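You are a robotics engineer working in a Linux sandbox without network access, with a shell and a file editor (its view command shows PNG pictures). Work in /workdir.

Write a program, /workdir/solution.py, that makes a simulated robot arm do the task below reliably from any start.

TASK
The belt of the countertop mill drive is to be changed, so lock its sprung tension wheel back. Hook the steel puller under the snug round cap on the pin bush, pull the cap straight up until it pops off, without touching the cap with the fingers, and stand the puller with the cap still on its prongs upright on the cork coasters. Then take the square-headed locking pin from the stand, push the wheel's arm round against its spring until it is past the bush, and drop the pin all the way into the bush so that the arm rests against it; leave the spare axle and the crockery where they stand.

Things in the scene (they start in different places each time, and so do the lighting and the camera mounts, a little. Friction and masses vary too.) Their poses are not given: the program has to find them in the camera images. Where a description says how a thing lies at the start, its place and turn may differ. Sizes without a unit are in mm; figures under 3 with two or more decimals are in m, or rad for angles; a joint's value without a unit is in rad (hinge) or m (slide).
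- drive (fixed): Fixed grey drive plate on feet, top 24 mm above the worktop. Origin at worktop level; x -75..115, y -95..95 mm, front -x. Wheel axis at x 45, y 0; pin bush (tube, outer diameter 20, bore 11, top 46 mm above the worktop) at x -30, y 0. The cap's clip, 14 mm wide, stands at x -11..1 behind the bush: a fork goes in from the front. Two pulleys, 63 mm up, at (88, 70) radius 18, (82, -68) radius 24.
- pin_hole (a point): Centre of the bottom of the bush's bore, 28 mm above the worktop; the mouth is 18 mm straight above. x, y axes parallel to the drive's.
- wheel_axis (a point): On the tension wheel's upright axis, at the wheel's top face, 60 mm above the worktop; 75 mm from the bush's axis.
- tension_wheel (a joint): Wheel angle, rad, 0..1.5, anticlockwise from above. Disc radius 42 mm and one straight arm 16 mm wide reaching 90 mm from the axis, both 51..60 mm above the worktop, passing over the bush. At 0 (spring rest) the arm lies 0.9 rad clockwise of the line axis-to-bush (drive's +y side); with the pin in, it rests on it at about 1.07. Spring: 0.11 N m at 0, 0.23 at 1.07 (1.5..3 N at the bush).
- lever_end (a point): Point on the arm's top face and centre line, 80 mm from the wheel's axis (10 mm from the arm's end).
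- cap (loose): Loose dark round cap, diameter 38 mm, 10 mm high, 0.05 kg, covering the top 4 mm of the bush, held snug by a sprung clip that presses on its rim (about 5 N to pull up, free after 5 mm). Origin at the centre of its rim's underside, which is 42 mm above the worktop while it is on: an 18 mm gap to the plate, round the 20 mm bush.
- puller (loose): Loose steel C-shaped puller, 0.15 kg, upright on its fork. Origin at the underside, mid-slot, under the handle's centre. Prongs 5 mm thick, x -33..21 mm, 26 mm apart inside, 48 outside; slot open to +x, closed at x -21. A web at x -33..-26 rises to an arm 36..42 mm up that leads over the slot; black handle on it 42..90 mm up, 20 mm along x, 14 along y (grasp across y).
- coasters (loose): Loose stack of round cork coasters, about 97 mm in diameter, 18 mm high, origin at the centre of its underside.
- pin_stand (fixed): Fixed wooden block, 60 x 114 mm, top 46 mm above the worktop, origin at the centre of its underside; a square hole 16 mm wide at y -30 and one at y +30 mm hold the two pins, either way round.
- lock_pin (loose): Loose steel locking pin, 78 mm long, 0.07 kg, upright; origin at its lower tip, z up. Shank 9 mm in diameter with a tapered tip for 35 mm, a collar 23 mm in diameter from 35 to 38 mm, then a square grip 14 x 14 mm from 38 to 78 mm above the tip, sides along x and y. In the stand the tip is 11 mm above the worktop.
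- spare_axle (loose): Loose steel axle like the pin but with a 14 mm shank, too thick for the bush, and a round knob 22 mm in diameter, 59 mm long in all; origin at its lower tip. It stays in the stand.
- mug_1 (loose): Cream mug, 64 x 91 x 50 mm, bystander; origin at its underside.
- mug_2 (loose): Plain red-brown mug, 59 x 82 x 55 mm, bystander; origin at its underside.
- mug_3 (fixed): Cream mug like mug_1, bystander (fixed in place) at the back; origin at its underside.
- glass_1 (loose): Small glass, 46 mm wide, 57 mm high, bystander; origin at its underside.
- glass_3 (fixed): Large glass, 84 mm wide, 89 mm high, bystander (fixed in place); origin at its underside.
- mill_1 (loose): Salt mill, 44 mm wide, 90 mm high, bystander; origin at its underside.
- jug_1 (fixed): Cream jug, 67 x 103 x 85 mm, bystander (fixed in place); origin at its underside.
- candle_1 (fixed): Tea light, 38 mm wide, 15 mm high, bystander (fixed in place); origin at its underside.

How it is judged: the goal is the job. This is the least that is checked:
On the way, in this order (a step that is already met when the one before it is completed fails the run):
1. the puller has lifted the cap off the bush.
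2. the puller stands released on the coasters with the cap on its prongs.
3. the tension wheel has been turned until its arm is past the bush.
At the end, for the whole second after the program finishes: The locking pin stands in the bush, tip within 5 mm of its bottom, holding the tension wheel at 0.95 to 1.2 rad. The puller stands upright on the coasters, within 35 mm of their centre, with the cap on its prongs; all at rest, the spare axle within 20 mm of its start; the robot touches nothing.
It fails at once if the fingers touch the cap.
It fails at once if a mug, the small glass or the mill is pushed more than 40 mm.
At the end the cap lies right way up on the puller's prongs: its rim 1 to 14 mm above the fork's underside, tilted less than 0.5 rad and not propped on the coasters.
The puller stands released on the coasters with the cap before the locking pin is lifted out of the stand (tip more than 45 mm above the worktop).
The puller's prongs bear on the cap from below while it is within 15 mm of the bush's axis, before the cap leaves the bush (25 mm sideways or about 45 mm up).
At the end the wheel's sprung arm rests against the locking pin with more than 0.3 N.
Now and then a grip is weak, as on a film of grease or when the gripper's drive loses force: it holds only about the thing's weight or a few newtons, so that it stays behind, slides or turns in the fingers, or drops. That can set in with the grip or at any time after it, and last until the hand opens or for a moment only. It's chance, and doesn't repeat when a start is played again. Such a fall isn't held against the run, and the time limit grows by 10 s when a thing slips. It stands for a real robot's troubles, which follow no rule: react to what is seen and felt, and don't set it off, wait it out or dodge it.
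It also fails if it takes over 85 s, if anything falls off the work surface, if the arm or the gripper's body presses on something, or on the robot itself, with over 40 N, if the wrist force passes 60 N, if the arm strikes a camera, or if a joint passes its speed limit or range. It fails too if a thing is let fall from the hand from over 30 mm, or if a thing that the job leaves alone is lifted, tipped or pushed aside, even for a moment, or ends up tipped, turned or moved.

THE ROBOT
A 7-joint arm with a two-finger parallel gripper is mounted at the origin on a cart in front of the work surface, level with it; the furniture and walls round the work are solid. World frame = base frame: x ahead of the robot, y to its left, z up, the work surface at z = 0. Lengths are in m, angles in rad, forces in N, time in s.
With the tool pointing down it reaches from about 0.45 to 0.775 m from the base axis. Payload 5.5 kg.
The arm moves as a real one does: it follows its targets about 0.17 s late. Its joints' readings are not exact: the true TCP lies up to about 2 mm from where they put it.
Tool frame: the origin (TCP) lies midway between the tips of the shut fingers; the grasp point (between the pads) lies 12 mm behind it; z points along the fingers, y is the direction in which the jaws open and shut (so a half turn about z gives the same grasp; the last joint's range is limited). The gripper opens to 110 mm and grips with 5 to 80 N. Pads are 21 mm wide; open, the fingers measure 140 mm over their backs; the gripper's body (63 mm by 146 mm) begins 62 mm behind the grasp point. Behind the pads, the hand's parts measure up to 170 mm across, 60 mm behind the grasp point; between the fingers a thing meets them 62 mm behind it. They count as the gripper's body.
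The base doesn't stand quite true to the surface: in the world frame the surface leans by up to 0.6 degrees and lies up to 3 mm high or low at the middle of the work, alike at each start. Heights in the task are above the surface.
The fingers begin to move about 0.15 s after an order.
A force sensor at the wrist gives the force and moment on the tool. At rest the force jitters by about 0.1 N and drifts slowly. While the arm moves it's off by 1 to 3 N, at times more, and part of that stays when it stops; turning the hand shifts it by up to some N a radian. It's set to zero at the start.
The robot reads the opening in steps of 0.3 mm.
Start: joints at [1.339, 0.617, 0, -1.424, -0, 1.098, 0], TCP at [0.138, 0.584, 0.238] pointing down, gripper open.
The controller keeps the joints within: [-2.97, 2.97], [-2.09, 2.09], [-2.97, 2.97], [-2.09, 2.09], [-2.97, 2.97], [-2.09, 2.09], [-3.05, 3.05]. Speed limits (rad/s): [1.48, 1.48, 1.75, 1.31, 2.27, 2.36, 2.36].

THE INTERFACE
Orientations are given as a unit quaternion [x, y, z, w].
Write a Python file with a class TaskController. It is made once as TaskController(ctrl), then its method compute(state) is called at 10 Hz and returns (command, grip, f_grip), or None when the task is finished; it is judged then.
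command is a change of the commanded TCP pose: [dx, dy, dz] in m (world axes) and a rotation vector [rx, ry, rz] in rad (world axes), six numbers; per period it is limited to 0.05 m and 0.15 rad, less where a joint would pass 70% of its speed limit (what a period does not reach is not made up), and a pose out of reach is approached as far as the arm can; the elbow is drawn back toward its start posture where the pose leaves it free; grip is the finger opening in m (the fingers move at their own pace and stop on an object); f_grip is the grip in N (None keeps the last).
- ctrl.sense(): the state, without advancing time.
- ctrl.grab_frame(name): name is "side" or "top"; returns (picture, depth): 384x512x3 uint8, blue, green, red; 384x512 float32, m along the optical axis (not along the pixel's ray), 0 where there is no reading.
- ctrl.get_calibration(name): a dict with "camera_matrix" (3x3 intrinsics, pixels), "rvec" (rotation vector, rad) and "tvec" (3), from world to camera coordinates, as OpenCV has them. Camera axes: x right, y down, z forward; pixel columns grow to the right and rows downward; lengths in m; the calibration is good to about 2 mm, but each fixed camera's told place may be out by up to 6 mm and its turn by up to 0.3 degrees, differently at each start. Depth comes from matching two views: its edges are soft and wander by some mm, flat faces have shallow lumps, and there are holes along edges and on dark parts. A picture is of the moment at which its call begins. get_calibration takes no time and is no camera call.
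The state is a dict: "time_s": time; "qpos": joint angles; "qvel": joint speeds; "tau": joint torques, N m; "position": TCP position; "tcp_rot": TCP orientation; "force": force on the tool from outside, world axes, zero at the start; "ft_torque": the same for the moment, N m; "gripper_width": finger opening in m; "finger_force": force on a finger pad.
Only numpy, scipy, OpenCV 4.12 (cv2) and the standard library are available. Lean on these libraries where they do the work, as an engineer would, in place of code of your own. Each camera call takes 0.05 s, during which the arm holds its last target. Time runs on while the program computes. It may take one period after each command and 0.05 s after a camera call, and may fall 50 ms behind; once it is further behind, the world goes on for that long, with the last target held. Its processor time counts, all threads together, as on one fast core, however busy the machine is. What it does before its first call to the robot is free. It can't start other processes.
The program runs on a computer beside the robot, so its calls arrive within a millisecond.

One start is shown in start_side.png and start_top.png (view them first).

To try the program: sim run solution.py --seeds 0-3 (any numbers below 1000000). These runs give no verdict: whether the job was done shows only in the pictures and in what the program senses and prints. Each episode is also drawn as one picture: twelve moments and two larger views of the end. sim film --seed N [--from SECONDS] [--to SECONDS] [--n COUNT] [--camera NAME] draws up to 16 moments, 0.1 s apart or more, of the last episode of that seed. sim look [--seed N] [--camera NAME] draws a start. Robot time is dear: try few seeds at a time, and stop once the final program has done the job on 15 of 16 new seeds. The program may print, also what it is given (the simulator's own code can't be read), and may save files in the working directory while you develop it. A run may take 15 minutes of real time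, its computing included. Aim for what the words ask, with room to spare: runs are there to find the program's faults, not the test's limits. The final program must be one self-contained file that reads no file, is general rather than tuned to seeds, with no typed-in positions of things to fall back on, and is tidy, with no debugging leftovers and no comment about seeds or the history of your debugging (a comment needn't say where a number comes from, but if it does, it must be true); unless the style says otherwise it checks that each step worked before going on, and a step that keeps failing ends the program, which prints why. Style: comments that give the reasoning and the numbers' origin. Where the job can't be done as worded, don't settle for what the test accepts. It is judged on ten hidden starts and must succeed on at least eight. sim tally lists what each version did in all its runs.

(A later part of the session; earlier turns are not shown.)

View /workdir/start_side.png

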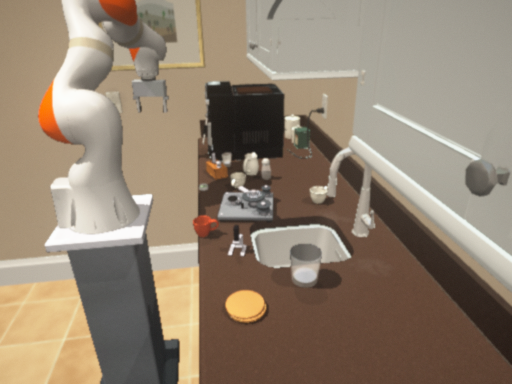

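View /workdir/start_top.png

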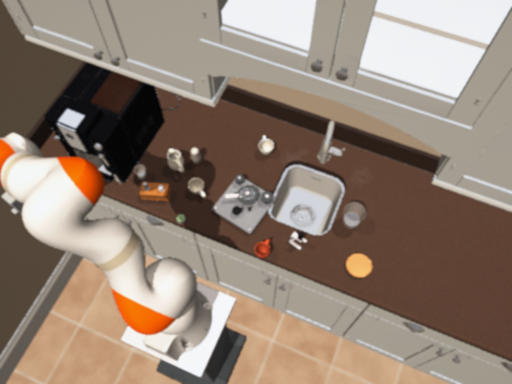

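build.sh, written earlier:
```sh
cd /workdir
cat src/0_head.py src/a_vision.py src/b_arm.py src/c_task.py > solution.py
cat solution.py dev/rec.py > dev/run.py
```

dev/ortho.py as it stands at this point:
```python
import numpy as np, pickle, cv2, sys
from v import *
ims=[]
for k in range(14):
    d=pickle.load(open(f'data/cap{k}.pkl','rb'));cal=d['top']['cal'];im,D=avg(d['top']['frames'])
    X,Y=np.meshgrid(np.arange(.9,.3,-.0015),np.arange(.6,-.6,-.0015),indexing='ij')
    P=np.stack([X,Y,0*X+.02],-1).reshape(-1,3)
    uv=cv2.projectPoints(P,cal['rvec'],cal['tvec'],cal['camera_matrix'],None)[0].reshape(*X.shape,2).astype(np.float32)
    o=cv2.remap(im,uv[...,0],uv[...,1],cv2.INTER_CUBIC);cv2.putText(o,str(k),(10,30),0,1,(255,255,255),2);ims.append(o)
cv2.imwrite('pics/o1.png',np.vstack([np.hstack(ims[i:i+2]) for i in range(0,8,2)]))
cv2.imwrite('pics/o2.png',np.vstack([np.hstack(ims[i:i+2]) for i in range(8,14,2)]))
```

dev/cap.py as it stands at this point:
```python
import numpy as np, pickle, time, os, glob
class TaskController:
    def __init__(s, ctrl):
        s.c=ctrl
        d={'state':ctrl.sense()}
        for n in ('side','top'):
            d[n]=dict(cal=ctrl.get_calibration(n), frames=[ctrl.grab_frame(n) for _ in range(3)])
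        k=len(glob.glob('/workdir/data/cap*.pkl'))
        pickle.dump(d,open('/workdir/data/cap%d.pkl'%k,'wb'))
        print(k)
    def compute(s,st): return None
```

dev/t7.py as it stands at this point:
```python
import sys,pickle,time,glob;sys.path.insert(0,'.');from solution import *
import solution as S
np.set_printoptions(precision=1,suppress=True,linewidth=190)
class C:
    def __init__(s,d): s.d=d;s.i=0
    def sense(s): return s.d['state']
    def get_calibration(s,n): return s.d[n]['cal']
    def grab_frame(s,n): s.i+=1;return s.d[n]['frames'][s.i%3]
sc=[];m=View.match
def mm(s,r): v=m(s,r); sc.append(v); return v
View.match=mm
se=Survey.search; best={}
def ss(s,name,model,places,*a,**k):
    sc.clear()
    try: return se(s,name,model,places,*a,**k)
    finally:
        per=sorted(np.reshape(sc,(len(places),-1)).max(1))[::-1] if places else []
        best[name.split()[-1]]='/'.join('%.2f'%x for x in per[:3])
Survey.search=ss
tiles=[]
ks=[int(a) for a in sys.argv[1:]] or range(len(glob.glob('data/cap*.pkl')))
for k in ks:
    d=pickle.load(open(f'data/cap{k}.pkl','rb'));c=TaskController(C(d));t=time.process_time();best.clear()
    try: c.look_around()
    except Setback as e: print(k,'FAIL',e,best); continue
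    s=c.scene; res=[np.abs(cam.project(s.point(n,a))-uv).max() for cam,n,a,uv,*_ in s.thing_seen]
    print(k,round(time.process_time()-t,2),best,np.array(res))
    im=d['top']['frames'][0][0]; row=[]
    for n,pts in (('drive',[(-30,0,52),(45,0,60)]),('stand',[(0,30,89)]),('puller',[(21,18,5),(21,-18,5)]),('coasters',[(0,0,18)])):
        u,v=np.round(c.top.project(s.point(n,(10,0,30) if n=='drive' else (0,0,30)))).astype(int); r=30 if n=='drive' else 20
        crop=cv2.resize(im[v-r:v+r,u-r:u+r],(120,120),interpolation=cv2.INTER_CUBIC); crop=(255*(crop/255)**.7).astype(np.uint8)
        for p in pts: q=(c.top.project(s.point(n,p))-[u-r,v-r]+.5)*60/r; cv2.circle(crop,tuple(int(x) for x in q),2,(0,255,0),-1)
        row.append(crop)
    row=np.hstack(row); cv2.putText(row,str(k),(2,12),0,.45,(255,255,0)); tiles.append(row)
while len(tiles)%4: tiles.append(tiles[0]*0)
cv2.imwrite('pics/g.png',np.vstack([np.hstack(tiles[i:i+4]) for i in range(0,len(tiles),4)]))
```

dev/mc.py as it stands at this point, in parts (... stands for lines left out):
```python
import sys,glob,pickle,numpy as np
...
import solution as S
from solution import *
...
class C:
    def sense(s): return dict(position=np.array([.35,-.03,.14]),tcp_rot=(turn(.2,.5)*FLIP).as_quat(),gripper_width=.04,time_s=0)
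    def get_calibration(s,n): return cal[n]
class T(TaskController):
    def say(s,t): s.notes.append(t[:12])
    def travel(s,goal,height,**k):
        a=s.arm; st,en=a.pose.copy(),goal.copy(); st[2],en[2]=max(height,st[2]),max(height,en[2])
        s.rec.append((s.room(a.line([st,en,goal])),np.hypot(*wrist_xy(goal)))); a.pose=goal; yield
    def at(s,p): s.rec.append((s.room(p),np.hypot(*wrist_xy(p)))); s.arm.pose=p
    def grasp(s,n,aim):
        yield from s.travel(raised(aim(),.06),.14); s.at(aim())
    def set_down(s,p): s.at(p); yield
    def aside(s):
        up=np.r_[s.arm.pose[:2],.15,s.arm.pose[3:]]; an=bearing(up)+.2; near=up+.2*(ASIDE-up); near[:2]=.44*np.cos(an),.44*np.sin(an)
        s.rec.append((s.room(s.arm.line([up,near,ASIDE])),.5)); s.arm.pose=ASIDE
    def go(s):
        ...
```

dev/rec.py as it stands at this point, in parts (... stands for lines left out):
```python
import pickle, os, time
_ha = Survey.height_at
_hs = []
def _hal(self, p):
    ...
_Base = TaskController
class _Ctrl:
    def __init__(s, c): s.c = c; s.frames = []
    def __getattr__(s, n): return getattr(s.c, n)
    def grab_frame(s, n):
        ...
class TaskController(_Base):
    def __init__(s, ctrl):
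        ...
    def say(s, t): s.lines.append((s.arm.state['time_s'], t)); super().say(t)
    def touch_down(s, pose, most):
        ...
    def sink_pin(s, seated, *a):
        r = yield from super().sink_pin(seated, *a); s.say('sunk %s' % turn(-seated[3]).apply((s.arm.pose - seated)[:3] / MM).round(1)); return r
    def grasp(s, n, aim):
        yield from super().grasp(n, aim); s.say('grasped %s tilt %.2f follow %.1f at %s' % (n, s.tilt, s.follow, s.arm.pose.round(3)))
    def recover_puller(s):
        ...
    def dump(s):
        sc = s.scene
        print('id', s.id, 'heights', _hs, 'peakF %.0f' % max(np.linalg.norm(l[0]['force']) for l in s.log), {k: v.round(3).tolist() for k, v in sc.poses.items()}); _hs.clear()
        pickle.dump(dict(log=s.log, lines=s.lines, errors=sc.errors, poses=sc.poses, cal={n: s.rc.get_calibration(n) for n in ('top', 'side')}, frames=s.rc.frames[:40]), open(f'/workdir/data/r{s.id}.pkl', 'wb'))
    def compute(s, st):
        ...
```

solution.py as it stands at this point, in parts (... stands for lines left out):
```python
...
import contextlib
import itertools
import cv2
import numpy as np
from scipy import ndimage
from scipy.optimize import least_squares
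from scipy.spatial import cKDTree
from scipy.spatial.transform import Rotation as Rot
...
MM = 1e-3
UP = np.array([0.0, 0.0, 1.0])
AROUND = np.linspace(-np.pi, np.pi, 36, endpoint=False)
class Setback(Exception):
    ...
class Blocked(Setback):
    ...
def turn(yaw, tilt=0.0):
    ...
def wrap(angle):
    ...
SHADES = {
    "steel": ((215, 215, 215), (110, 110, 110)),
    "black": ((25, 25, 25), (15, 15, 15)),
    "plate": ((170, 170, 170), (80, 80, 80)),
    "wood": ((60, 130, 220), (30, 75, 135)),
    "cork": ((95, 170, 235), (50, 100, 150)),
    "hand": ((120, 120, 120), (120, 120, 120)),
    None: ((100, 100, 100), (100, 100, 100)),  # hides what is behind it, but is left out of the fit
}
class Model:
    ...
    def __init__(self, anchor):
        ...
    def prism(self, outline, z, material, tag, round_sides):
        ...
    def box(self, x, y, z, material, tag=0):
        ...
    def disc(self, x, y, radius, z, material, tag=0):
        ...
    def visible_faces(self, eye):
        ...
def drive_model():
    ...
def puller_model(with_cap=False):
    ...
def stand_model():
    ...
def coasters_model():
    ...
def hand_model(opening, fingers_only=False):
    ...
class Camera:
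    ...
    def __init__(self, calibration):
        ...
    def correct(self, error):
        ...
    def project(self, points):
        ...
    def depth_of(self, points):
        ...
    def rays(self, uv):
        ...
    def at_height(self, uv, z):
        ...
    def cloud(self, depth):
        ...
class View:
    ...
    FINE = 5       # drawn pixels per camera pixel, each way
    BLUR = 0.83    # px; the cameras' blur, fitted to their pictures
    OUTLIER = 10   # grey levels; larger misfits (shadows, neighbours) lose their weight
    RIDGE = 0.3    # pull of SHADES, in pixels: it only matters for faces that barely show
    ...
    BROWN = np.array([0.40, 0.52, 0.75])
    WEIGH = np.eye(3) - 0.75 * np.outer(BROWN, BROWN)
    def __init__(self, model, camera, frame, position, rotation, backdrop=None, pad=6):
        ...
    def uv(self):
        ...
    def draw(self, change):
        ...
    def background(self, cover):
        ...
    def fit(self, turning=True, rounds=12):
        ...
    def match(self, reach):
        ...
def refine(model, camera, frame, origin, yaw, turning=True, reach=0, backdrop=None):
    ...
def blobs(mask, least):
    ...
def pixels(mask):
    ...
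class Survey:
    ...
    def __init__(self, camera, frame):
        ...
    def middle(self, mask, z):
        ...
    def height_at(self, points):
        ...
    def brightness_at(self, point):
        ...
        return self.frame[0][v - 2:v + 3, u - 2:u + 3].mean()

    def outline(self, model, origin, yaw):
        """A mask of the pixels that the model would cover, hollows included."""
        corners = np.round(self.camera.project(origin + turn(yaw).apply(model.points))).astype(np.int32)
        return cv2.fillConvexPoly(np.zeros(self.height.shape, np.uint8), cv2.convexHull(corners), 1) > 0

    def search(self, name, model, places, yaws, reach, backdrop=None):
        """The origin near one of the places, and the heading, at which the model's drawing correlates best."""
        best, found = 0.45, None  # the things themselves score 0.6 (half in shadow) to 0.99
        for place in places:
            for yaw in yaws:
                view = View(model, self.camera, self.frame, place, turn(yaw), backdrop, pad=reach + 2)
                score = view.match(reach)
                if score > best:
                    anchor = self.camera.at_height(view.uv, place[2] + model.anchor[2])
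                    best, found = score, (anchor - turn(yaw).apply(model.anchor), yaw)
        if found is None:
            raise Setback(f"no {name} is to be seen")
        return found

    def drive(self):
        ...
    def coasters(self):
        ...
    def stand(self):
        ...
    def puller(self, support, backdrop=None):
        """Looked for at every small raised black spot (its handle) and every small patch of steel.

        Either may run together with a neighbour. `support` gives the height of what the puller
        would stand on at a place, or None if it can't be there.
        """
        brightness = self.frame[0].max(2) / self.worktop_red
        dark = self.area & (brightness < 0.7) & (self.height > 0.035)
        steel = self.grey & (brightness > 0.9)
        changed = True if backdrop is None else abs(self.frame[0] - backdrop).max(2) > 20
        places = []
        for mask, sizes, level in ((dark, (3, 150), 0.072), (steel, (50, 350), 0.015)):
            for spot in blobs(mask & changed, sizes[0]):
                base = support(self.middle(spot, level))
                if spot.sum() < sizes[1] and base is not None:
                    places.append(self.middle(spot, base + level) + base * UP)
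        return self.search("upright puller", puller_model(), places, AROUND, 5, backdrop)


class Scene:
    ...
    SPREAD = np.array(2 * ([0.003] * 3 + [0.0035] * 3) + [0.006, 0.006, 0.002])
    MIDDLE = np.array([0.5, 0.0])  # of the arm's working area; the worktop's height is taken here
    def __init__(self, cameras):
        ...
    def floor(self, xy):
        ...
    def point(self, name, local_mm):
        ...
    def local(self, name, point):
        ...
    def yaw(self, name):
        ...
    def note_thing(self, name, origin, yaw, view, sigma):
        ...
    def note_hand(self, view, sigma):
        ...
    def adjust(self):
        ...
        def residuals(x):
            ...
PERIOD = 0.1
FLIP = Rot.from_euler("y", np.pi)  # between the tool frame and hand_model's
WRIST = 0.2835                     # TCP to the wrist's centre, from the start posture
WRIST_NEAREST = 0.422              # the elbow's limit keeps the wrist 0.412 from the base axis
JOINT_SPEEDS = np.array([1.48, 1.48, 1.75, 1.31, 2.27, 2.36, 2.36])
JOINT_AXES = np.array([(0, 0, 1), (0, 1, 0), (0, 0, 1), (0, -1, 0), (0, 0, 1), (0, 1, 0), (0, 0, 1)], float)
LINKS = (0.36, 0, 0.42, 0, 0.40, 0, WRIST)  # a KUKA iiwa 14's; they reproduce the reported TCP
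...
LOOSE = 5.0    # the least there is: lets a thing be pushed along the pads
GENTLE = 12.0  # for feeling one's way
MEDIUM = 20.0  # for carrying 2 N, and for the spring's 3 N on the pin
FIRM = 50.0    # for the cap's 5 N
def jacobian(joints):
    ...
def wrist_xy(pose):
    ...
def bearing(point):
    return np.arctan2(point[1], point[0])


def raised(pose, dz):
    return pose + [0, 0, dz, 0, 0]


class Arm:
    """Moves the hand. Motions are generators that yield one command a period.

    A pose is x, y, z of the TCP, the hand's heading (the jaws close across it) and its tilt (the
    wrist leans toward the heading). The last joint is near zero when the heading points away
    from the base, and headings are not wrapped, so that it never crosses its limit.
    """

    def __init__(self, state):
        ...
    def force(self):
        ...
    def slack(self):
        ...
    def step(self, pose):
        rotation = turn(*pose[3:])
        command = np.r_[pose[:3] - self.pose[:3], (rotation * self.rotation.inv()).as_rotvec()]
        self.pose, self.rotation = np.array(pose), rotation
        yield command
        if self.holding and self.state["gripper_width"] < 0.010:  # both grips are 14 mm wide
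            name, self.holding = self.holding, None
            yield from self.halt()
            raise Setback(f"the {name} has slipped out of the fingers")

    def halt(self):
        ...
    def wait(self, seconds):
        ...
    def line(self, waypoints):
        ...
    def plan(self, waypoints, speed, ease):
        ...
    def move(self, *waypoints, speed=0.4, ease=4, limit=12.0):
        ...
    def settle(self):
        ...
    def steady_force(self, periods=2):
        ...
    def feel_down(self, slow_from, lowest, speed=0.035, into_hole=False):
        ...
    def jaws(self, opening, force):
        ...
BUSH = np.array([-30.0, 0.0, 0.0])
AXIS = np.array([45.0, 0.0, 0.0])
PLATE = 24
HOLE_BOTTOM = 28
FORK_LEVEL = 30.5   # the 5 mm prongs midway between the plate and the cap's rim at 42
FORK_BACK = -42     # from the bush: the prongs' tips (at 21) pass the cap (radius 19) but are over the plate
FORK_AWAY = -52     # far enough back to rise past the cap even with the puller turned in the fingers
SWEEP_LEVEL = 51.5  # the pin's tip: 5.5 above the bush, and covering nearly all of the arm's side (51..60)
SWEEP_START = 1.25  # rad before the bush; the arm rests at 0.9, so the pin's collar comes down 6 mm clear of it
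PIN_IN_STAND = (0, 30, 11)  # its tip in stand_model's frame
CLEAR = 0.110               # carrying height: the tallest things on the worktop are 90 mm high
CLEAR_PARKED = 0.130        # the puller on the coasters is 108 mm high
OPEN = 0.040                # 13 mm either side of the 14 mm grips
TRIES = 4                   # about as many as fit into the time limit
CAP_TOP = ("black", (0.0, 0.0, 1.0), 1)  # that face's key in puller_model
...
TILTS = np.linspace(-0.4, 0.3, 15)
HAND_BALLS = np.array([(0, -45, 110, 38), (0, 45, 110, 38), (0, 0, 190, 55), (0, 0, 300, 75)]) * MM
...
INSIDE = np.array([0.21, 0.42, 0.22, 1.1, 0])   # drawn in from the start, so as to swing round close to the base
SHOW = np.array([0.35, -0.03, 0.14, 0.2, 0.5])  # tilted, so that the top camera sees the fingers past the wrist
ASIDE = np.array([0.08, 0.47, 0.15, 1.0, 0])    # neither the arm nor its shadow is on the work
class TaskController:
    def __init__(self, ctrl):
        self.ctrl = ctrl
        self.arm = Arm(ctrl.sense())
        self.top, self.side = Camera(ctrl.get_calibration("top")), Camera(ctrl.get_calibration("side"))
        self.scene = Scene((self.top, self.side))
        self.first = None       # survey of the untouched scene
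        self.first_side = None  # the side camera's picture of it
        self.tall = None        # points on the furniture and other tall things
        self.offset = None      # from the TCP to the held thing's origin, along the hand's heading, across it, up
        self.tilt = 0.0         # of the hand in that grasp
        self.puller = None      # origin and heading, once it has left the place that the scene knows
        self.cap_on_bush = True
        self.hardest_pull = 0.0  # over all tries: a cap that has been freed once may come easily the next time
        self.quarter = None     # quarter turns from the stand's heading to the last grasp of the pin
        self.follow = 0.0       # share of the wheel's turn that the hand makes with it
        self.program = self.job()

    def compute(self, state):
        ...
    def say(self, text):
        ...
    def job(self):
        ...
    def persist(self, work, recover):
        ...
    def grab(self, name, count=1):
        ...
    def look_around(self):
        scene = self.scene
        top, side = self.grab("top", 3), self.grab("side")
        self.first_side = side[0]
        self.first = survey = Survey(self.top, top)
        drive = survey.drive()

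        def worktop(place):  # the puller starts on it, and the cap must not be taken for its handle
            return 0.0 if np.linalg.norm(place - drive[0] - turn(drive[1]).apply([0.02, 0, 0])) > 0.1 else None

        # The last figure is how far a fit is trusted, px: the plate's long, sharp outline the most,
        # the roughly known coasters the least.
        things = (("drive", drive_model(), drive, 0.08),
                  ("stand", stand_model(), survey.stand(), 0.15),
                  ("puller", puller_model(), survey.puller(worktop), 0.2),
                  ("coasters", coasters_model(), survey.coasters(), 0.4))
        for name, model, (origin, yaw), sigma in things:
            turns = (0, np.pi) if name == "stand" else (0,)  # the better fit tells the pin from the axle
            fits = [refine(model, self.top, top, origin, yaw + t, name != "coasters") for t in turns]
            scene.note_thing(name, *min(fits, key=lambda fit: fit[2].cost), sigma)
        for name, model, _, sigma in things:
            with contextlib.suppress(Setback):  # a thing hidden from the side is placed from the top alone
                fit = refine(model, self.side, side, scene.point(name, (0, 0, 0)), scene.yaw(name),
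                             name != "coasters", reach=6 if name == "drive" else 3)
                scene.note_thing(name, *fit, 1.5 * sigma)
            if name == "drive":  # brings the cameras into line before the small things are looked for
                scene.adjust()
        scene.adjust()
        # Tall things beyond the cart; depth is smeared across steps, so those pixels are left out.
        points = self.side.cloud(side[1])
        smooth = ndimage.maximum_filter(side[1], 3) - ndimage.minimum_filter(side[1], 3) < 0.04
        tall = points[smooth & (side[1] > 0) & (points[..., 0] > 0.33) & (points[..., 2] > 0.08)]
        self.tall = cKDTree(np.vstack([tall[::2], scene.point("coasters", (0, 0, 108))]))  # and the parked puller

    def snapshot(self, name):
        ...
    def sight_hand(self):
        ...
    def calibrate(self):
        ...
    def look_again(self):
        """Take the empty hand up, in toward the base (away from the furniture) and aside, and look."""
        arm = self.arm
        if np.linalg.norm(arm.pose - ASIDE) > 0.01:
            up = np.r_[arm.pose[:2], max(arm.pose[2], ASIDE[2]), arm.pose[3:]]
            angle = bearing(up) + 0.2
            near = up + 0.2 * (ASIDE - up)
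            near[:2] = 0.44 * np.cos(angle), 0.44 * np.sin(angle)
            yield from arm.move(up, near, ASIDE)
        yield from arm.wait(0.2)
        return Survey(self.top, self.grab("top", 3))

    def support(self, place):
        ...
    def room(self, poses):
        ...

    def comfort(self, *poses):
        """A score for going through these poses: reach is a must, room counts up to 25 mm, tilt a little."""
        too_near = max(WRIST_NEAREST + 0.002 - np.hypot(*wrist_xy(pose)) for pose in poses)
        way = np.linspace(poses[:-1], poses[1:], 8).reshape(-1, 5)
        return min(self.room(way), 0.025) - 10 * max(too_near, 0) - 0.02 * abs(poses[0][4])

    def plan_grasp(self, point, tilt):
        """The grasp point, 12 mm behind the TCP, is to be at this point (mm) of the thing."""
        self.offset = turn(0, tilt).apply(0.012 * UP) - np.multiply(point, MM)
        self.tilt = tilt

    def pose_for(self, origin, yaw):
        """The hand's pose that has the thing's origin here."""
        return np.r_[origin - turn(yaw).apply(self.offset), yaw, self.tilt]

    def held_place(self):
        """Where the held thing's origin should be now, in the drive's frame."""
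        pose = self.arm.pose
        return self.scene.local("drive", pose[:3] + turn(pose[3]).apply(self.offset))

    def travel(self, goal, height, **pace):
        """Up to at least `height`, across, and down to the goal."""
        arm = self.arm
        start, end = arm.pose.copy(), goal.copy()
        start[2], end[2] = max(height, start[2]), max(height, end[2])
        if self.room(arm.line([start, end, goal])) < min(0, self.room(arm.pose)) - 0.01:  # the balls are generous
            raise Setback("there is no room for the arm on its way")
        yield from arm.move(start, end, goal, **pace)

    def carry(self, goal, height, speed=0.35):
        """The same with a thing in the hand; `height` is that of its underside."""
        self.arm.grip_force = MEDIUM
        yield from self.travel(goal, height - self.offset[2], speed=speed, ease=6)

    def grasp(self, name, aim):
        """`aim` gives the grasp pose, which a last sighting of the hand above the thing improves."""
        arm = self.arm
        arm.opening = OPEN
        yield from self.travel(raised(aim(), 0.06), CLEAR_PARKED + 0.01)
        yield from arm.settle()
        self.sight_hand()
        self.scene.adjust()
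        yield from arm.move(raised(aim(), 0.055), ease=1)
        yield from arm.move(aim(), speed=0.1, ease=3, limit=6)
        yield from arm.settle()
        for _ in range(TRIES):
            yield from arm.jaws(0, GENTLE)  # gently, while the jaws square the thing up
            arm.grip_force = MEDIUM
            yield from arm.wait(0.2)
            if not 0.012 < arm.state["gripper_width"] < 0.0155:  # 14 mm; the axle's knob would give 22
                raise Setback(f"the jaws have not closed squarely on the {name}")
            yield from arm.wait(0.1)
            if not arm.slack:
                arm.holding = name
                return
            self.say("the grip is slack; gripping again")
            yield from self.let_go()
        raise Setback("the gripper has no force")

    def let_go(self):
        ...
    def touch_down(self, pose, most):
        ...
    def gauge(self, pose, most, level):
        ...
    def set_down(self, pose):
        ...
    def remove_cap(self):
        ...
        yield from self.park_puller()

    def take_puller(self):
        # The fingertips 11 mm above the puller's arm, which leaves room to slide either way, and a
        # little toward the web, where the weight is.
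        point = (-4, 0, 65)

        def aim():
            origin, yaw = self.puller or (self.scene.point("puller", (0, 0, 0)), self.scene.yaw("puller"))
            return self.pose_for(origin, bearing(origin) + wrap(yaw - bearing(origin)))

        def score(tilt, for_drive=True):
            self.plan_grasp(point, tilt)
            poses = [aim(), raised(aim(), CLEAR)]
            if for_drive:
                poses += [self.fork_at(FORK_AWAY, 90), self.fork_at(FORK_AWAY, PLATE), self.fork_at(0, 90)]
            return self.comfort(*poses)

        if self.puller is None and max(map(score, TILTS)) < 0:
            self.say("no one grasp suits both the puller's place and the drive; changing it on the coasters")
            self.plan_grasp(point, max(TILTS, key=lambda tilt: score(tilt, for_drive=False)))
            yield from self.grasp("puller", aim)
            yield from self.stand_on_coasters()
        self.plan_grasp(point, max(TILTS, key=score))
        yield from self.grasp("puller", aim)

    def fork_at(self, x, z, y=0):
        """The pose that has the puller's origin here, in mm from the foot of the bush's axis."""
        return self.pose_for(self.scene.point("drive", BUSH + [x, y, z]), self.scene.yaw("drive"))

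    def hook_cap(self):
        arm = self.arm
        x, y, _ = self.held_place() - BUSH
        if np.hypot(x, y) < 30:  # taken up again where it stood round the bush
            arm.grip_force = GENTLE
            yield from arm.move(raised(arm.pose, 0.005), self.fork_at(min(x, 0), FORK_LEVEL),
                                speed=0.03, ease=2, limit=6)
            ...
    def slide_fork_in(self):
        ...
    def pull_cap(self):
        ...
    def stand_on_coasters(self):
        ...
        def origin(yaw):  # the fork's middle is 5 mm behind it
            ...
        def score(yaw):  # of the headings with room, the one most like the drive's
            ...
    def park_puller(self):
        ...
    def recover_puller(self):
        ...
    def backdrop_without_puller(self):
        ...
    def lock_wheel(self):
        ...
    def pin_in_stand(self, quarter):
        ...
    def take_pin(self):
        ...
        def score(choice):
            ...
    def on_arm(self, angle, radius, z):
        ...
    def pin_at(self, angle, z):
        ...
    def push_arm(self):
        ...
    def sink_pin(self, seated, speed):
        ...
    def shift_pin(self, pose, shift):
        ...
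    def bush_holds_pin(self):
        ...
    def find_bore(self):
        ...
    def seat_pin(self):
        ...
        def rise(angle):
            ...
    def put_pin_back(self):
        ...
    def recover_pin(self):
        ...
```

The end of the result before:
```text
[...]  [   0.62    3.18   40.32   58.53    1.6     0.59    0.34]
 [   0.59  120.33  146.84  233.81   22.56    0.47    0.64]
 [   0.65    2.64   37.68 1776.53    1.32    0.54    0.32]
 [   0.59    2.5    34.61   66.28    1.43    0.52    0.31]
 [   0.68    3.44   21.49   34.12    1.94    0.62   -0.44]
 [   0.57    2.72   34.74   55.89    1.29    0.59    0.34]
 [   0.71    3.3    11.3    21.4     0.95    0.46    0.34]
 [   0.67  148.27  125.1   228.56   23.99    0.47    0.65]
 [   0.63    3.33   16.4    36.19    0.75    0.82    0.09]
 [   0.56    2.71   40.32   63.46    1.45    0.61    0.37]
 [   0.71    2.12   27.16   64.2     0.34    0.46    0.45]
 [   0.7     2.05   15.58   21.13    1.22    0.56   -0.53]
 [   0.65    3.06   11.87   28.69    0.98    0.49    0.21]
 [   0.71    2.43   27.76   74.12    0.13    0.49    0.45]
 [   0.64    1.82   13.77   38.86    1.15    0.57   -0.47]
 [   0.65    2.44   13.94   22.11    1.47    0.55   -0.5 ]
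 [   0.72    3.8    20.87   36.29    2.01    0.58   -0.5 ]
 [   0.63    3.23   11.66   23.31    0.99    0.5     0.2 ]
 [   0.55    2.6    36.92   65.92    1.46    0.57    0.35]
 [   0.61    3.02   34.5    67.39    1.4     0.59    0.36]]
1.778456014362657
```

```bash
cd /workdir
python3 - <<'EOF'
p='src/a_vision.py'; s=open(p).read()
s=s.replace('''reach, backdrop=None):
        """The origin near one of the places, and the heading, at which the model's drawing correlates best."""''','''reach, backdrop=None, penalty=lambda origin, yaw: 0):
        """The origin near one of the places, and the heading, at which the model's drawing correlates best."""''')
s=s.replace('''                if score > best:
                    anchor = self.camera.at_height(view.uv, place[2] + model.anchor[2])
                    best, found = score, (anchor - turn(yaw).apply(model.anchor), yaw)
''','''                if score > best:
                    origin = self.camera.at_height(view.uv, place[2] + model.anchor[2]) - turn(yaw).apply(model.anchor)
                    score -= penalty(origin, yaw)
                    if score > best:
                        best, found = score, (origin, yaw)
''')
s=s.replace('''        return self.search("upright puller", puller_model(), places, AROUND, 5, backdrop)
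''','''        model = puller_model()

        def penalty(origin, yaw):
            # Crockery beside something dark can correlate as well as the puller beside something bright.
            # But the puller's handle measures over 50 mm high, and a quarter of its outline under 11 mm.
            low = np.percentile(self.height[self.outline(model, origin, yaw)], 25) - origin[2]
            handle = self.height_at(origin + 0.075 * UP) - origin[2]
            return 0.2 * (backdrop is None and (low > 0.016 or handle < 0.04))

        return self.search("upright puller", model, places, AROUND, 5, backdrop, penalty)
''')
open(p,'w').write(s)
EOF
sh dev/build.sh; python3 -m pyflakes solution.py; awk 'length>120{print FILENAME": "FNR}' solution.py
cat > dev/t13.py <<'EOF'
import sys; sys.argv=['',0]
src=open('dev/mc.py').read(); exec(src[:src.index("D=[pickle")]); exec(src[src.index("class T("):src.index("rng=")])
from multiprocessing import Pool
class C:
    def __init__(s,d): s.d=d;s.i=0
    def sense(s): return dict(position=np.array([.35,-.03,.14]),tcp_rot=(turn(.2,.5)*FLIP).as_quat(),gripper_width=.04,time_s=0)
    def get_calibration(s,n): return s.d[n]['cal']
    def grab_frame(s,n): s.i+=1;return s.d[n]['frames'][s.i%3]
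def f(k):
    t=T(C(pickle.load(open(f'data/cap{k}.pkl','rb')))); t.notes=[]; t.rec=[]; t.look_around(); s=t.scene
    res=max(np.abs(cam.project(s.point(n,a))-uv).max() for cam,n,a,uv,*_ in s.thing_seen)
    list(t.go()); r=np.array(t.rec)
    return '%d res %.1f room %.3f@%d reach %.3f follow %.1f %s puller %s'%(k,res,r[:,0].min(),r[:,0].argmin(),r[:,1].min(),t.follow,t.notes,s.poses['puller'].round(3))
print('\n'.join(Pool(4).map(f,range(len(glob.glob('data/cap*.pkl'))))))
EOF
python3 dev/t13.py
```

```text
0 res 0.6 room 0.048@6 reach 0.434 follow 1.0 [] puller [0.395 0.287 0.467]
1 res 0.3 room 0.025@8 reach 0.465 follow 1.0 [] puller [ 0.513 -0.442  1.839]
2 res 0.4 room 0.048@6 reach 0.434 follow 1.0 [] puller [ 0.427  0.225 -0.011]
3 res 0.6 room 0.048@1 reach 0.444 follow 1.0 [] puller [ 0.407 -0.341 -2.446]
4 res 0.5 room 0.041@10 reach 0.444 follow 1.0 [] puller [ 0.378 -0.398 -0.128]
5 res 0.7 room 0.046@1 reach 0.445 follow 1.0 [] puller [ 0.443 -0.246 -2.746]
6 res 0.3 room 0.048@6 reach 0.442 follow 1.0 [] puller [ 0.422 -0.373  1.171]
7 res 0.3 room 0.048@6 reach 0.463 follow 1.0 [] puller [ 0.443  0.24  -0.206]
8 res 0.6 room 0.004@14 reach 0.494 follow 1.0 [] puller [ 0.393  0.304 -0.214]
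9 res 0.9 room 0.026@7 reach 0.447 follow 1.0 [] puller [ 0.442 -0.46   1.417]
10 res 0.7 room 0.043@10 reach 0.454 follow 1.0 [] puller [ 0.521 -0.465  0.353]
11 res 1.0 room 0.047@1 reach 0.435 follow 1.0 [] puller [ 0.557 -0.433  1.688]
12 res 1.3 room 0.042@10 reach 0.445 follow 1.0 [] puller [ 0.406 -0.327  2.727]
13 res 1.0 room 0.031@10 reach 0.484 follow 1.0 [] puller [ 0.503 -0.489  1.285]
14 res 0.6 room 0.025@0 reach 0.461 follow 1.0 [] puller [ 0.419  0.353 -2.552]
15 res 0.7 room 0.045@1 reach 0.438 follow 1.0 [] puller [ 0.409 -0.244  0.305]
16 res 1.0 room 0.048@6 reach 0.439 follow 1.0 [] puller [ 0.492  0.241 -2.171]
17 res 0.5 room 0.049@6 reach 0.437 follow 1.0 [] puller [ 0.418 -0.292 -0.237]
18 res 0.5 room -0.001@14 reach 0.468 follow 1.0 [] puller [ 0.453 -0.285 -0.696]
19 res 0.5 room 0.029@10 reach 0.466 follow 1.0 [] puller [ 0.478  0.232 -1.142]
20 res 0.2 room 0.026@10 reach 0.474 follow 0.5 [] puller [ 0.513 -0.465  0.489]
21 res 0.2 room 0.029@10 reach 0.471 follow 1.0 [] puller [ 0.438 -0.495 -3.014]
22 res 1.3 room 0.037@1 reach 0.439 follow 1.0 [] puller [ 0.399 -0.341 -1.025]
23 res 0.4 room 0.012@2 reach 0.449 follow 1.0 [] puller [ 0.43   0.394 -2.693]
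24 res 0.4 room 0.023@10 reach 0.470 follow 0.5 [] puller [ 0.437 -0.399  1.04 ]
25 res 0.3 room 0.025@14 reach 0.496 follow 1.0 [] puller [ 0.487  0.286 -1.235]
26 res 0.4 room 0.025@5 reach 0.500 follow 1.0 [] puller [ 0.407 -0.48   2.881]
27 res 0.5 room -0.017@8 reach 0.443 follow 1.0 [] puller [ 0.402 -0.412  1.658]
28 res 0.4 room 0.046@9 reach 0.442 follow 1.0 [] puller [ 0.412 -0.272 -3.1  ]
29 res 0.6 room 0.048@6 reach 0.439 follow 1.0 [] puller [0.466 0.209 2.82 ]
30 res 0.3 room 0.027@10 reach 0.449 follow 1.0 [] puller [ 0.383 -0.288 -2.987]
31 res 0.8 room 0.045@1 reach 0.436 follow 1.0 [] puller [ 0.423 -0.495  1.87 ]
32 res 0.7 room 0.048@6 reach 0.459 follow 1.0 [] puller [ 0.396  0.28  -0.327]
33 res 0.7 room -0.015@2 reach 0.483 follow 1.0 ['no one grasp'] puller [0.39  0.417 2.458]
34 res 0.3 room 0.023@10 reach 0.425 follow 0.5 [] puller [ 0.38  -0.27   0.887]
35 res 1.0 room 0.003@8 reach 0.455 follow 1.0 [] puller [ 0.398 -0.361  0.539]
36 res 0.9 room 0.025@9 reach 0.439 follow 1.0 [] puller [ 0.444 -0.524  2.086]
37 res 0.3 room 0.025@10 reach 0.449 follow 1.0 [] puller [ 0.428 -0.339 -0.739]
38 res 0.7 room 0.029@10 reach 0.459 follow 1.0 [] puller [0.514 0.348 0.717]
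39 res 0.7 room 0.026@10 reach 0.462 follow 1.0 [] puller [ 0.436 -0.525 -0.627]
40 res 1.8 room -0.018@2 reach 0.443 follow 1.0 ['no one grasp'] puller [ 0.496  0.391 -2.763]
41 res 0.6 room 0.037@1 reach 0.440 follow 1.0 [] puller [ 0.473 -0.414 -2.383]
42 res 0.3 room 0.016@10 reach 0.446 follow 1.0 [] puller [ 0.43  -0.249 -2.218]
43 res 0.4 room 0.013@8 reach 0.436 follow 1.0 [] puller [ 0.41  -0.428 -1.574]
44 res 0.5 room 0.048@6 reach 0.445 follow 1.0 [] puller [ 0.432 -0.448  1.914]
45 res 0.2 room 0.048@6 reach 0.447 follow 1.0 [] puller [ 0.465 -0.223  1.42 ]
```

```bash
cd /workdir; sim run dev/run.py --seeds 312,318,325,404 | cut -c1-220 | grep -v -e printed
```

```text
seed 312: ran (34.71 s, 2.01 s of it while the program computed)
  peaks (forces smoothed over 0.04 s; joint_speed as a share of its limit): {'wrist_N': 22.57, 'joint_speed': 0.61}
      9.5 s  grasped puller tilt 0.10 follow 0.0 at [ 0.401 -0.416  0.052  1.658  0.1  ]
     15.1 s  down 1.2
     19.1 s  the cap took 5.3 N to pull
     25.6 s  down -0.6
     30.5 s  the puller stands on the coasters with the cap
     30.5 s  trying again: there is no room for the arm on its way
     31.5 s  trying again: there is no room for the arm on its way
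     32.3 s  trying again: there is no room for the arm on its way
     33.2 s  giving up: there is no room for the arm on its way
    id 27299 heights [72, 72, 62, 67, 35, 35, 35, 75, 76, 79, 79, 76, 78, 81, 80, 81, 80, 81] peakF 24 {'drive': [0.489, -0.03, -0.288], 'stand': [0.456, 0.357, 0.312], 'puller': [0.4, -0.411, 1.658], 'coasters': [0.51, 
seed 318: ran (13.07 s, 3.92 s of it while the program computed)
  peaks (forces smoothed over 0.04 s; joint_speed as a share of its limit): {'wrist_N': 3.41, 'joint_speed': 0.56}
      5.2 s  no one grasp suits both the puller's place and the drive; changing it on the coasters
      5.2 s  trying again: there is no room for the arm on its way
      8.0 s  refound [0.394 0.413 0.003] 2.48 cap_on True
      8.0 s  trying again: there is no room for the arm on its way
      9.4 s  refound [0.394 0.414 0.003] 2.48 cap_on True
      9.4 s  trying again: there is no room for the arm on its way
     11.0 s  refound [0.394 0.413 0.003] 2.48 cap_on True
     11.0 s  giving up: there is no room for the arm on its way
    id 28221 heights [97, 106, 35, 30, 34, 31, -3, -3, -3, -3, -3, -3, -3, -3, -3, -1, 11, 31, 65, 65, 64, -6, -6, 2, -7, 1, 0, 0, 0, 10, 6, 1, 1, -6, 0, 8, 11, 11, 12, 7, 4, 12, 12, 14, 22, 16, 1, 3, 1, 1, 4, 7, 14, 14,
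seed 325: ran (49.11 s, 1.36 s of it while the program computed)
  peaks (forces smoothed over 0.04 s; joint_speed as a share of its limit): {'wrist_N': 21.93, 'joint_speed': 0.61}
      8.9 s  grasped puller tilt -0.00 follow 0.0 at [ 0.436 -0.522  0.052 -0.626 -0.   ]
     14.3 s  down 1.7
     18.2 s  the cap took 5.3 N to pull
     23.4 s  down 1.7
     25.6 s  the puller stands on the coasters with the cap
     31.5 s  grasped pin tilt 0.10 follow 1.0 at [ 0.393 -0.343  0.055  0.333  0.1  ]
     36.8 s  down 1.6
     40.4 s  the wheel's arm is past the bush and presses with 1.9 N
     43.9 s  sunk [ 0.9 -0.4 -0.4]
     47.7 s  the pin is at the bottom of the bush and holds the wheel
     47.7 s  done
    id 27064 heights [121, 66, 66, 56, 56, 56, 71, 71, 55, 46, 19, 53] peakF 24 {'drive': [0.542, -0.005, 0.082], 'stand': [0.404, -0.371, 0.333], 'puller': [0.439, -0.524, -0.626], 'coasters': [0.381, 0.278, 0.0]}
seed 404: ran (50.15 s, 1.5 s of it while the program computed)
  peaks (forces smoothed over 0.04 s; joint_speed as a share of its limit): {'wrist_N': 24.65, 'joint_speed': 0.6}
      8.7 s  grasped puller tilt 0.15 follow 0.0 at [ 0.463 -0.229  0.054  1.422  0.15 ]
     11.0 s  **** weak 16.5 w 14.0 z 145
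     13.5 s  down 3.6
     17.4 s  the cap took 5.9 N to pull
     23.4 s  down -0.2
     27.3 s  the puller stands on the coasters with the cap
     31.6 s  the grip is slack; gripping again
     32.8 s  grasped pin tilt -0.00 follow 1.0 at [ 0.383  0.233  0.058 -0.108 -0.   ]
     37.9 s  down -0.2
     41.4 s  the wheel's arm is past the bush and presses with 2.8 N
     45.1 s  sunk [ 0.   0.1 -1.2]
     48.7 s  the pin is at the bottom of the bush and holds the wheel
     48.7 s  done
    id 28693 heights [31, 25, 59, 57, 57, 56, 58, 58, 62, 62, 62, 62, 62, 62, 62, 71, 71, -1, -2, -1, 54, 44, 23, 53] peakF 25 {'drive': [0.478, 0.047, 0.032], 'stand': [0.386, 0.263, 3.034], 'puller': [0.464, -0.223, 1.
seed 312 drawn, picture: /workdir/pics/film_113_312.png
seed 318 drawn, picture: /workdir/pics/film_113_318.png
seed 325 drawn, picture: /workdir/pics/film_113_325.png
seed 404 drawn, picture: /workdir/pics/film_113_404.png
4 run
```

```bash
cd /workdir; cat > dev/t14.py <<'EOF'
exec(open('dev/t7.py').read().split('sc=[]')[0])
from multiprocessing import Pool
def f(k):
    d=pickle.load(open(f'data/cap{k}.pkl','rb'));c=TaskController(C(d));c.look_around()
    T=c.tall.data; top=c.top.cloud(c.first.frame[1]); D=c.first.frame[1]
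    sm=(ndimage.maximum_filter(D,3)-ndimage.minimum_filter(D,3)<.03)&(D>0); top=top[sm]
    im=np.zeros((400,800,3),np.uint8)
    for P,col in((T,(0,255,0)),(top,(0,0,255))):
        P=P[(P[:,0]>.3)&(P[:,0]<.7)&(P[:,1]>.3)&(P[:,1]<.7)&(P[:,2]>.11)&(P[:,2]<.4)]
        for p in P:
            cv2.circle(im,(int((p[0]-.3)*1000),int((.7-p[1])*1000)),1,col,-1); cv2.circle(im,(400+int((p[1]-.3)*1000),int((.4-p[2])*1000)),1,col,-1)
    p=c.scene.poses['puller'] if k!=27 else c.scene.point('stand',PIN_IN_STAND); cv2.circle(im,(int((p[0]-.3)*1000),int((.7-p[1])*1000)),75,(255,255,0),1)
    for g in range(0,800,100): im[:,g]=80
    for g in range(0,400,100): im[g]=80
    return im
I=Pool(4).map(f,[33,40,27,23]); cv2.imwrite('pics/g.png',np.vstack([np.hstack(I[:2]),np.hstack(I[2:])]))
EOF
python3 dev/t14.py
```

View /workdir/pics/g.png

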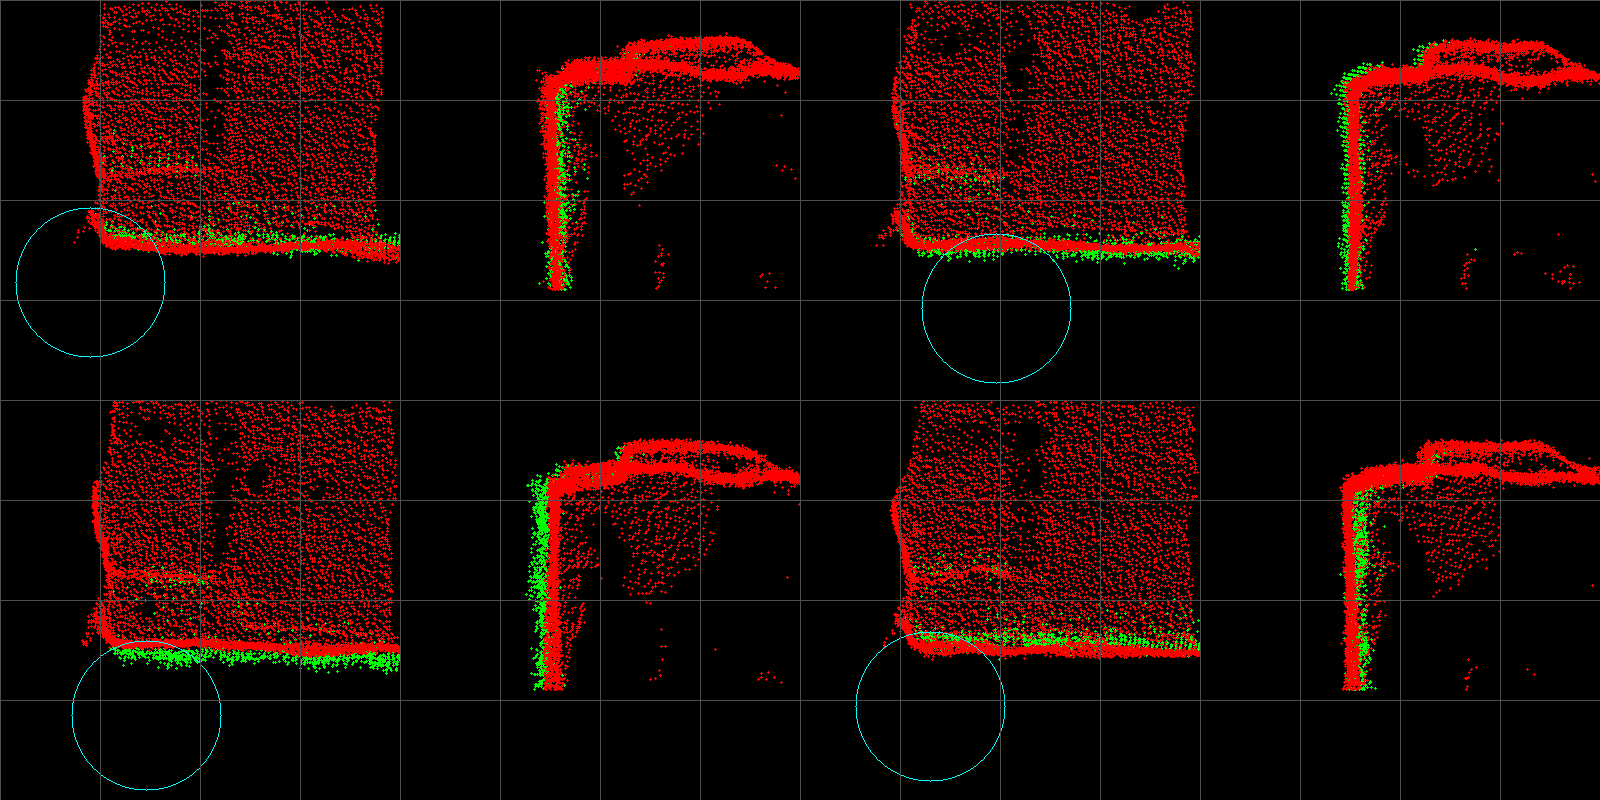

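```bash
cd /workdir; cat > dev/t14.py <<'EOF'
exec(open('dev/t7.py').read().split('sc=[]')[0])
from multiprocessing import Pool
np.set_printoptions(precision=3)
Q=np.array([(.55,.05,.40),(.56,.15,.44),(.6,.03,.38),(.65,.03,.37),(.45,.38,.32),(.45,.38,.2),(.36,.42,.3),(.6,-.5,.36),(.68,-.1,.2),(.5,-.3,.2)])
def f(k):
    d=pickle.load(open(f'data/cap{k}.pkl','rb'));c=TaskController(C(d));c.look_around()
    D=ndimage.median_filter(c.first.frame[1],3); top=c.top.cloud(D)
    sm=(ndimage.maximum_filter(D,3)-ndimage.minimum_filter(D,3)<.04)&(D>0); top=top[sm&(top[...,0]>.33)&(top[...,2]>.08)]
    return c.tall.query(Q)[0],cKDTree(top[::2]).query(Q)[0]
R=np.array(Pool(4).map(f,range(0,46,2)))
for i,n in enumerate(('side','top')): print(n); print(np.percentile(R[:,i],[0,50,100],axis=0))
EOF
python3 dev/t14.py
```

```text
side
[[0.11  0.068 0.105 0.102 0.055 0.056 0.057 0.171 0.178 0.118]
 [0.12  0.077 0.115 0.111 0.067 0.067 0.066 0.176 0.188 0.156]
 [0.127 0.08  0.123 0.122 0.079 0.076 0.075 0.184 0.198 0.239]]
top
[[0.118 0.07  0.114 0.108 0.064 0.066 0.056 0.168 0.163 0.139]
 [0.124 0.074 0.119 0.116 0.073 0.072 0.065 0.176 0.18  0.238]
 [0.129 0.08  0.131 0.134 0.079 0.082 0.07  0.183 0.187 0.244]]
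```

```bash
cd /workdir
python3 - <<'EOF'
p='src/c_task.py'; s=open(p).read()
old=s[s.index("        # Tall things beyond the cart"):s.index("        self.tall = cKDTree(")]
s=s.replace(old,'''        # Tall things beyond the cart; depth is smeared across steps, so those pixels are left out.
        depth = ndimage.median_filter(top[1], 3)
        points = self.top.cloud(depth)
        smooth = ndimage.maximum_filter(depth, 3) - ndimage.minimum_filter(depth, 3) < 0.04
        tall = points[smooth & (depth > 0) & (points[..., 0] > 0.33) & (points[..., 2] > 0.08)]
''')
old=s[s.index("    def travel("):s.index("    def carry(")]
s=s.replace(old,'''    def travel(self, goal, height, **pace):
        """Up to at least `height`, across, and down to the goal; if that is tight, by a bend toward the base."""
        arm = self.arm
        start, end = arm.pose.copy(), goal.copy()
        start[2], end[2] = max(height, start[2]), max(height, end[2])
        routes = [[start, end, goal]]
        routes += [[start, drawn_in(start + share * (end - start)), end, goal] for share in (0.3, 0.5, 0.8)]
        rooms = [min(self.room(arm.line(route)), 0.015) for route in routes]
        if max(rooms) < -0.02:  # more than the balls' and the depth picture's errors
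            raise Setback("there is no room for the arm on its way")
        yield from arm.move(*routes[np.argmax(np.round(rooms, 3))], **pace)

''')
old=s[s.index("            up = np.r_[arm.pose[:2], max("):s.index("        yield from arm.wait(0.2)\n        return Survey")]
s=s.replace(old,'''            up = np.r_[arm.pose[:2], max(arm.pose[2], ASIDE[2]), arm.pose[3:]]
            yield from arm.move(up, drawn_in(up + 0.2 * (ASIDE - up)), ASIDE)
''')
old=s[s.index("    def plan_grasp("):s.index("    def held_place(")]
s=s.replace(old,'''    def plan_grasp(self, point, tilt, twist=0.0):
        """The grasp point, 12 mm behind the TCP, is to be at this point (mm) of the thing.

        `twist` is the hand's heading less the thing's.
        """
        self.offset = turn(0, tilt).apply(0.012 * UP) - turn(-twist).apply(np.multiply(point, MM))
        self.tilt, self.twist = tilt, twist

    def pose_for(self, origin, yaw):
        """The hand's pose that has the thing's origin here, and the thing at this heading."""
        heading = yaw + self.twist
        return np.r_[origin - turn(heading).apply(self.offset), heading, self.tilt]

''')
s=s.replace('''        self.tilt = 0.0         # of the hand in that grasp
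''','''        self.tilt = 0.0         # of the hand in that grasp
        self.twist = 0.0        # and its heading less the thing's
''')
s=s.replace("    def grasp(self, name, aim):","    def grasp(self, name, aim, width=0.014):")
s=s.replace('''            if not 0.012 < arm.state["gripper_width"] < 0.0155:  # 14 mm; the axle's knob would give 22''','''            if abs(arm.state["gripper_width"] - width) > 0.0016:  # a skew grip, or the axle's knob, is wider''')
old=s[s.index("        def aim():\n            origin, yaw = self.puller"):s.index("    def fork_at(")]
s=s.replace(old,'''        def aim():
            origin, yaw = self.puller or (self.scene.point("puller", (0, 0, 0)), self.scene.yaw("puller"))
            pose = self.pose_for(origin, yaw)
            pose[3] = bearing(origin) + wrap(pose[3] - bearing(origin))
            return pose

        def score(tilt):
            self.plan_grasp(point, tilt)
            return self.comfort(aim(), raised(aim(), CLEAR), self.fork_at(FORK_AWAY, 90),
                                self.fork_at(FORK_AWAY, PLATE), self.fork_at(0, 90))

        def score_for_lifting(choice):
            self.plan_grasp((0, 0, 65), *choice)
            return self.comfort(aim(), raised(aim(), CLEAR)) - 0.002 * abs(self.twist)

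        if self.puller is None and max(map(score, TILTS)) < 0:
            self.say("no one grasp suits both the puller's place and the drive; changing it on the coasters")
            choice = max(itertools.product(TILTS, (0, np.pi / 2, -np.pi / 2)), key=score_for_lifting)
            self.plan_grasp((0, 0, 65), *choice)
            yield from self.grasp("puller", aim, width=0.020 if self.twist else 0.014)
            yield from self.stand_on_coasters()
        self.plan_grasp(point, max(TILTS, key=score))
        yield from self.grasp("puller", aim)

''')
open(p,'w').write(s)
p='src/b_arm.py'; s=open(p).read()
s=s.replace('''class Arm:
''','''def drawn_in(pose):
    """The pose moved toward the base, to where the arm still reaches with ease."""
    return np.r_[0.44 * pose[:2] / np.hypot(*pose[:2]), pose[2:]]


class Arm:
''').replace("# both grips are 14 mm wide","# the grips are at least 14 mm wide")
open(p,'w').write(s)
p='dev/mc.py'; s=open(p).read()
a=s.index("    def travel(s"); b=s.index("    def at(s")
s=s[:a]+'''    def travel(s,goal,height,**k):
        def mv(*w,**k):
            s.rec.append((s.room(s.arm.line(w)),np.hypot(*wrist_xy(goal)))); s.arm.pose=goal; yield
        s.arm.move=mv
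        try: yield from super().travel(goal,height)
        except Setback: s.rec.append((-1,.5)); s.arm.pose=goal
'''+s[b:]
s=s.replace("def grasp(s,n,aim):","def grasp(s,n,aim,width=0):").replace("an=bearing(up)+.2; near=up+.2*(ASIDE-up); near[:2]=.44*np.cos(an),.44*np.sin(an)","near=drawn_in(up+.2*(ASIDE-up))")
open(p,'w').write(s)
p='dev/rec.py'; s=open(p).read()
s=s.replace("def grasp(s, n, aim):","def grasp(s, n, aim, **k):").replace("super().grasp(n, aim);","super().grasp(n, aim, **k);").replace("'heights', _hs,","'heights', _hs[-4:],")
open(p,'w').write(s)
EOF
sh dev/build.sh; python3 -m pyflakes solution.py; awk 'length>120{print FILENAME": "FNR}' solution.py; python3 dev/t13.py | sort -k5 | cut -c1-120
```

```text
34 res 0.3 room 0.009@14 reach 0.461 follow 1.0 [] puller [ 0.38  -0.27   0.887]
8 res 0.6 room 0.016@14 reach 0.494 follow 1.0 [] puller [ 0.393  0.304 -0.214]
18 res 0.5 room 0.017@14 reach 0.468 follow 1.0 [] puller [ 0.453 -0.285 -0.696]
35 res 1.0 room 0.017@8 reach 0.455 follow 1.0 [] puller [ 0.398 -0.361  0.539]
36 res 0.9 room 0.018@8 reach 0.439 follow 1.0 [] puller [ 0.444 -0.524  2.086]
42 res 0.3 room 0.019@8 reach 0.446 follow 1.0 [] puller [ 0.43  -0.249 -2.218]
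33 res 0.7 room 0.021@1 reach 0.466 follow 1.0 ['no one grasp'] puller [0.39  0.417 2.458]
21 res 0.2 room 0.023@10 reach 0.483 follow 1.0 [] puller [ 0.438 -0.495 -3.014]
43 res 0.4 room 0.023@8 reach 0.436 follow 1.0 [] puller [ 0.41  -0.428 -1.574]
40 res 1.8 room 0.024@1 reach 0.443 follow 1.0 ['no one grasp'] puller [ 0.496  0.391 -2.763]
25 res 0.3 room 0.024@14 reach 0.496 follow 1.0 [] puller [ 0.487  0.286 -1.235]
37 res 0.3 room 0.025@10 reach 0.436 follow 1.0 [] puller [ 0.428 -0.339 -0.739]
20 res 0.2 room 0.025@10 reach 0.474 follow 0.5 [] puller [ 0.513 -0.465  0.489]
14 res 0.6 room 0.026@1 reach 0.466 follow 1.0 [] puller [ 0.419  0.353 -2.552]
23 res 0.4 room 0.026@2 reach 0.444 follow 1.0 ['no one grasp'] puller [ 0.43   0.394 -2.693]
26 res 0.4 room 0.026@5 reach 0.500 follow 1.0 [] puller [ 0.407 -0.48   2.881]
30 res 0.3 room 0.027@10 reach 0.449 follow 1.0 [] puller [ 0.383 -0.288 -2.987]
38 res 0.7 room 0.027@10 reach 0.459 follow 1.0 [] puller [0.514 0.348 0.717]
39 res 0.7 room 0.027@10 reach 0.462 follow 1.0 [] puller [ 0.436 -0.525 -0.627]
27 res 0.5 room 0.027@8 reach 0.443 follow 1.0 [] puller [ 0.402 -0.412  1.658]
13 res 1.0 room 0.028@10 reach 0.484 follow 1.0 [] puller [ 0.503 -0.489  1.285]
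24 res 0.4 room 0.032@10 reach 0.457 follow 0.5 [] puller [ 0.437 -0.399  1.04 ]
9 res 0.9 room 0.032@5 reach 0.447 follow 1.0 [] puller [ 0.442 -0.46   1.417]
41 res 0.6 room 0.037@1 reach 0.440 follow 1.0 [] puller [ 0.473 -0.414 -2.383]
19 res 0.5 room 0.038@10 reach 0.466 follow 1.0 [] puller [ 0.478  0.232 -1.142]
1 res 0.3 room 0.038@9 reach 0.465 follow 1.0 [] puller [ 0.513 -0.442  1.839]
12 res 1.3 room 0.041@10 reach 0.445 follow 1.0 [] puller [ 0.406 -0.327  2.727]
2 res 0.4 room 0.047@10 reach 0.434 follow 1.0 [] puller [ 0.427  0.225 -0.011]
10 res 0.7 room 0.047@10 reach 0.454 follow 1.0 [] puller [ 0.521 -0.465  0.353]
0 res 0.6 room 0.048@6 reach 0.434 follow 1.0 [] puller [0.395 0.287 0.467]
31 res 0.8 room 0.048@6 reach 0.436 follow 1.0 [] puller [ 0.423 -0.495  1.87 ]
15 res 0.7 room 0.048@6 reach 0.438 follow 1.0 [] puller [ 0.409 -0.244  0.305]
22 res 1.3 room 0.048@6 reach 0.439 follow 1.0 [] puller [ 0.399 -0.341 -1.025]
16 res 1.0 room 0.048@6 reach 0.439 follow 1.0 [] puller [ 0.492  0.241 -2.171]
29 res 0.6 room 0.048@6 reach 0.439 follow 1.0 [] puller [0.466 0.209 2.82 ]
28 res 0.4 room 0.048@6 reach 0.442 follow 1.0 [] puller [ 0.412 -0.272 -3.1  ]
6 res 0.3 room 0.048@6 reach 0.442 follow 1.0 [] puller [ 0.422 -0.373  1.171]
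4 res 0.5 room 0.048@6 reach 0.444 follow 1.0 [] puller [ 0.378 -0.398 -0.128]
3 res 0.6 room 0.048@6 reach 0.444 follow 1.0 [] puller [ 0.407 -0.341 -2.446]
44 res 0.5 room 0.048@6 reach 0.445 follow 1.0 [] puller [ 0.432 -0.448  1.914]
5 res 0.7 room 0.048@6 reach 0.445 follow 1.0 [] puller [ 0.443 -0.246 -2.746]
45 res 0.2 room 0.048@6 reach 0.447 follow 1.0 [] puller [ 0.465 -0.223  1.42 ]
32 res 0.7 room 0.048@6 reach 0.459 follow 1.0 [] puller [ 0.396  0.28  -0.327]
7 res 0.3 room 0.048@6 reach 0.463 follow 1.0 [] puller [ 0.443  0.24  -0.206]
11 res 1.0 room 0.049@6 reach 0.435 follow 1.0 [] puller [ 0.557 -0.433  1.688]
17 res 0.5 room 0.049@6 reach 0.437 follow 1.0 [] puller [ 0.418 -0.292 -0.237]
```

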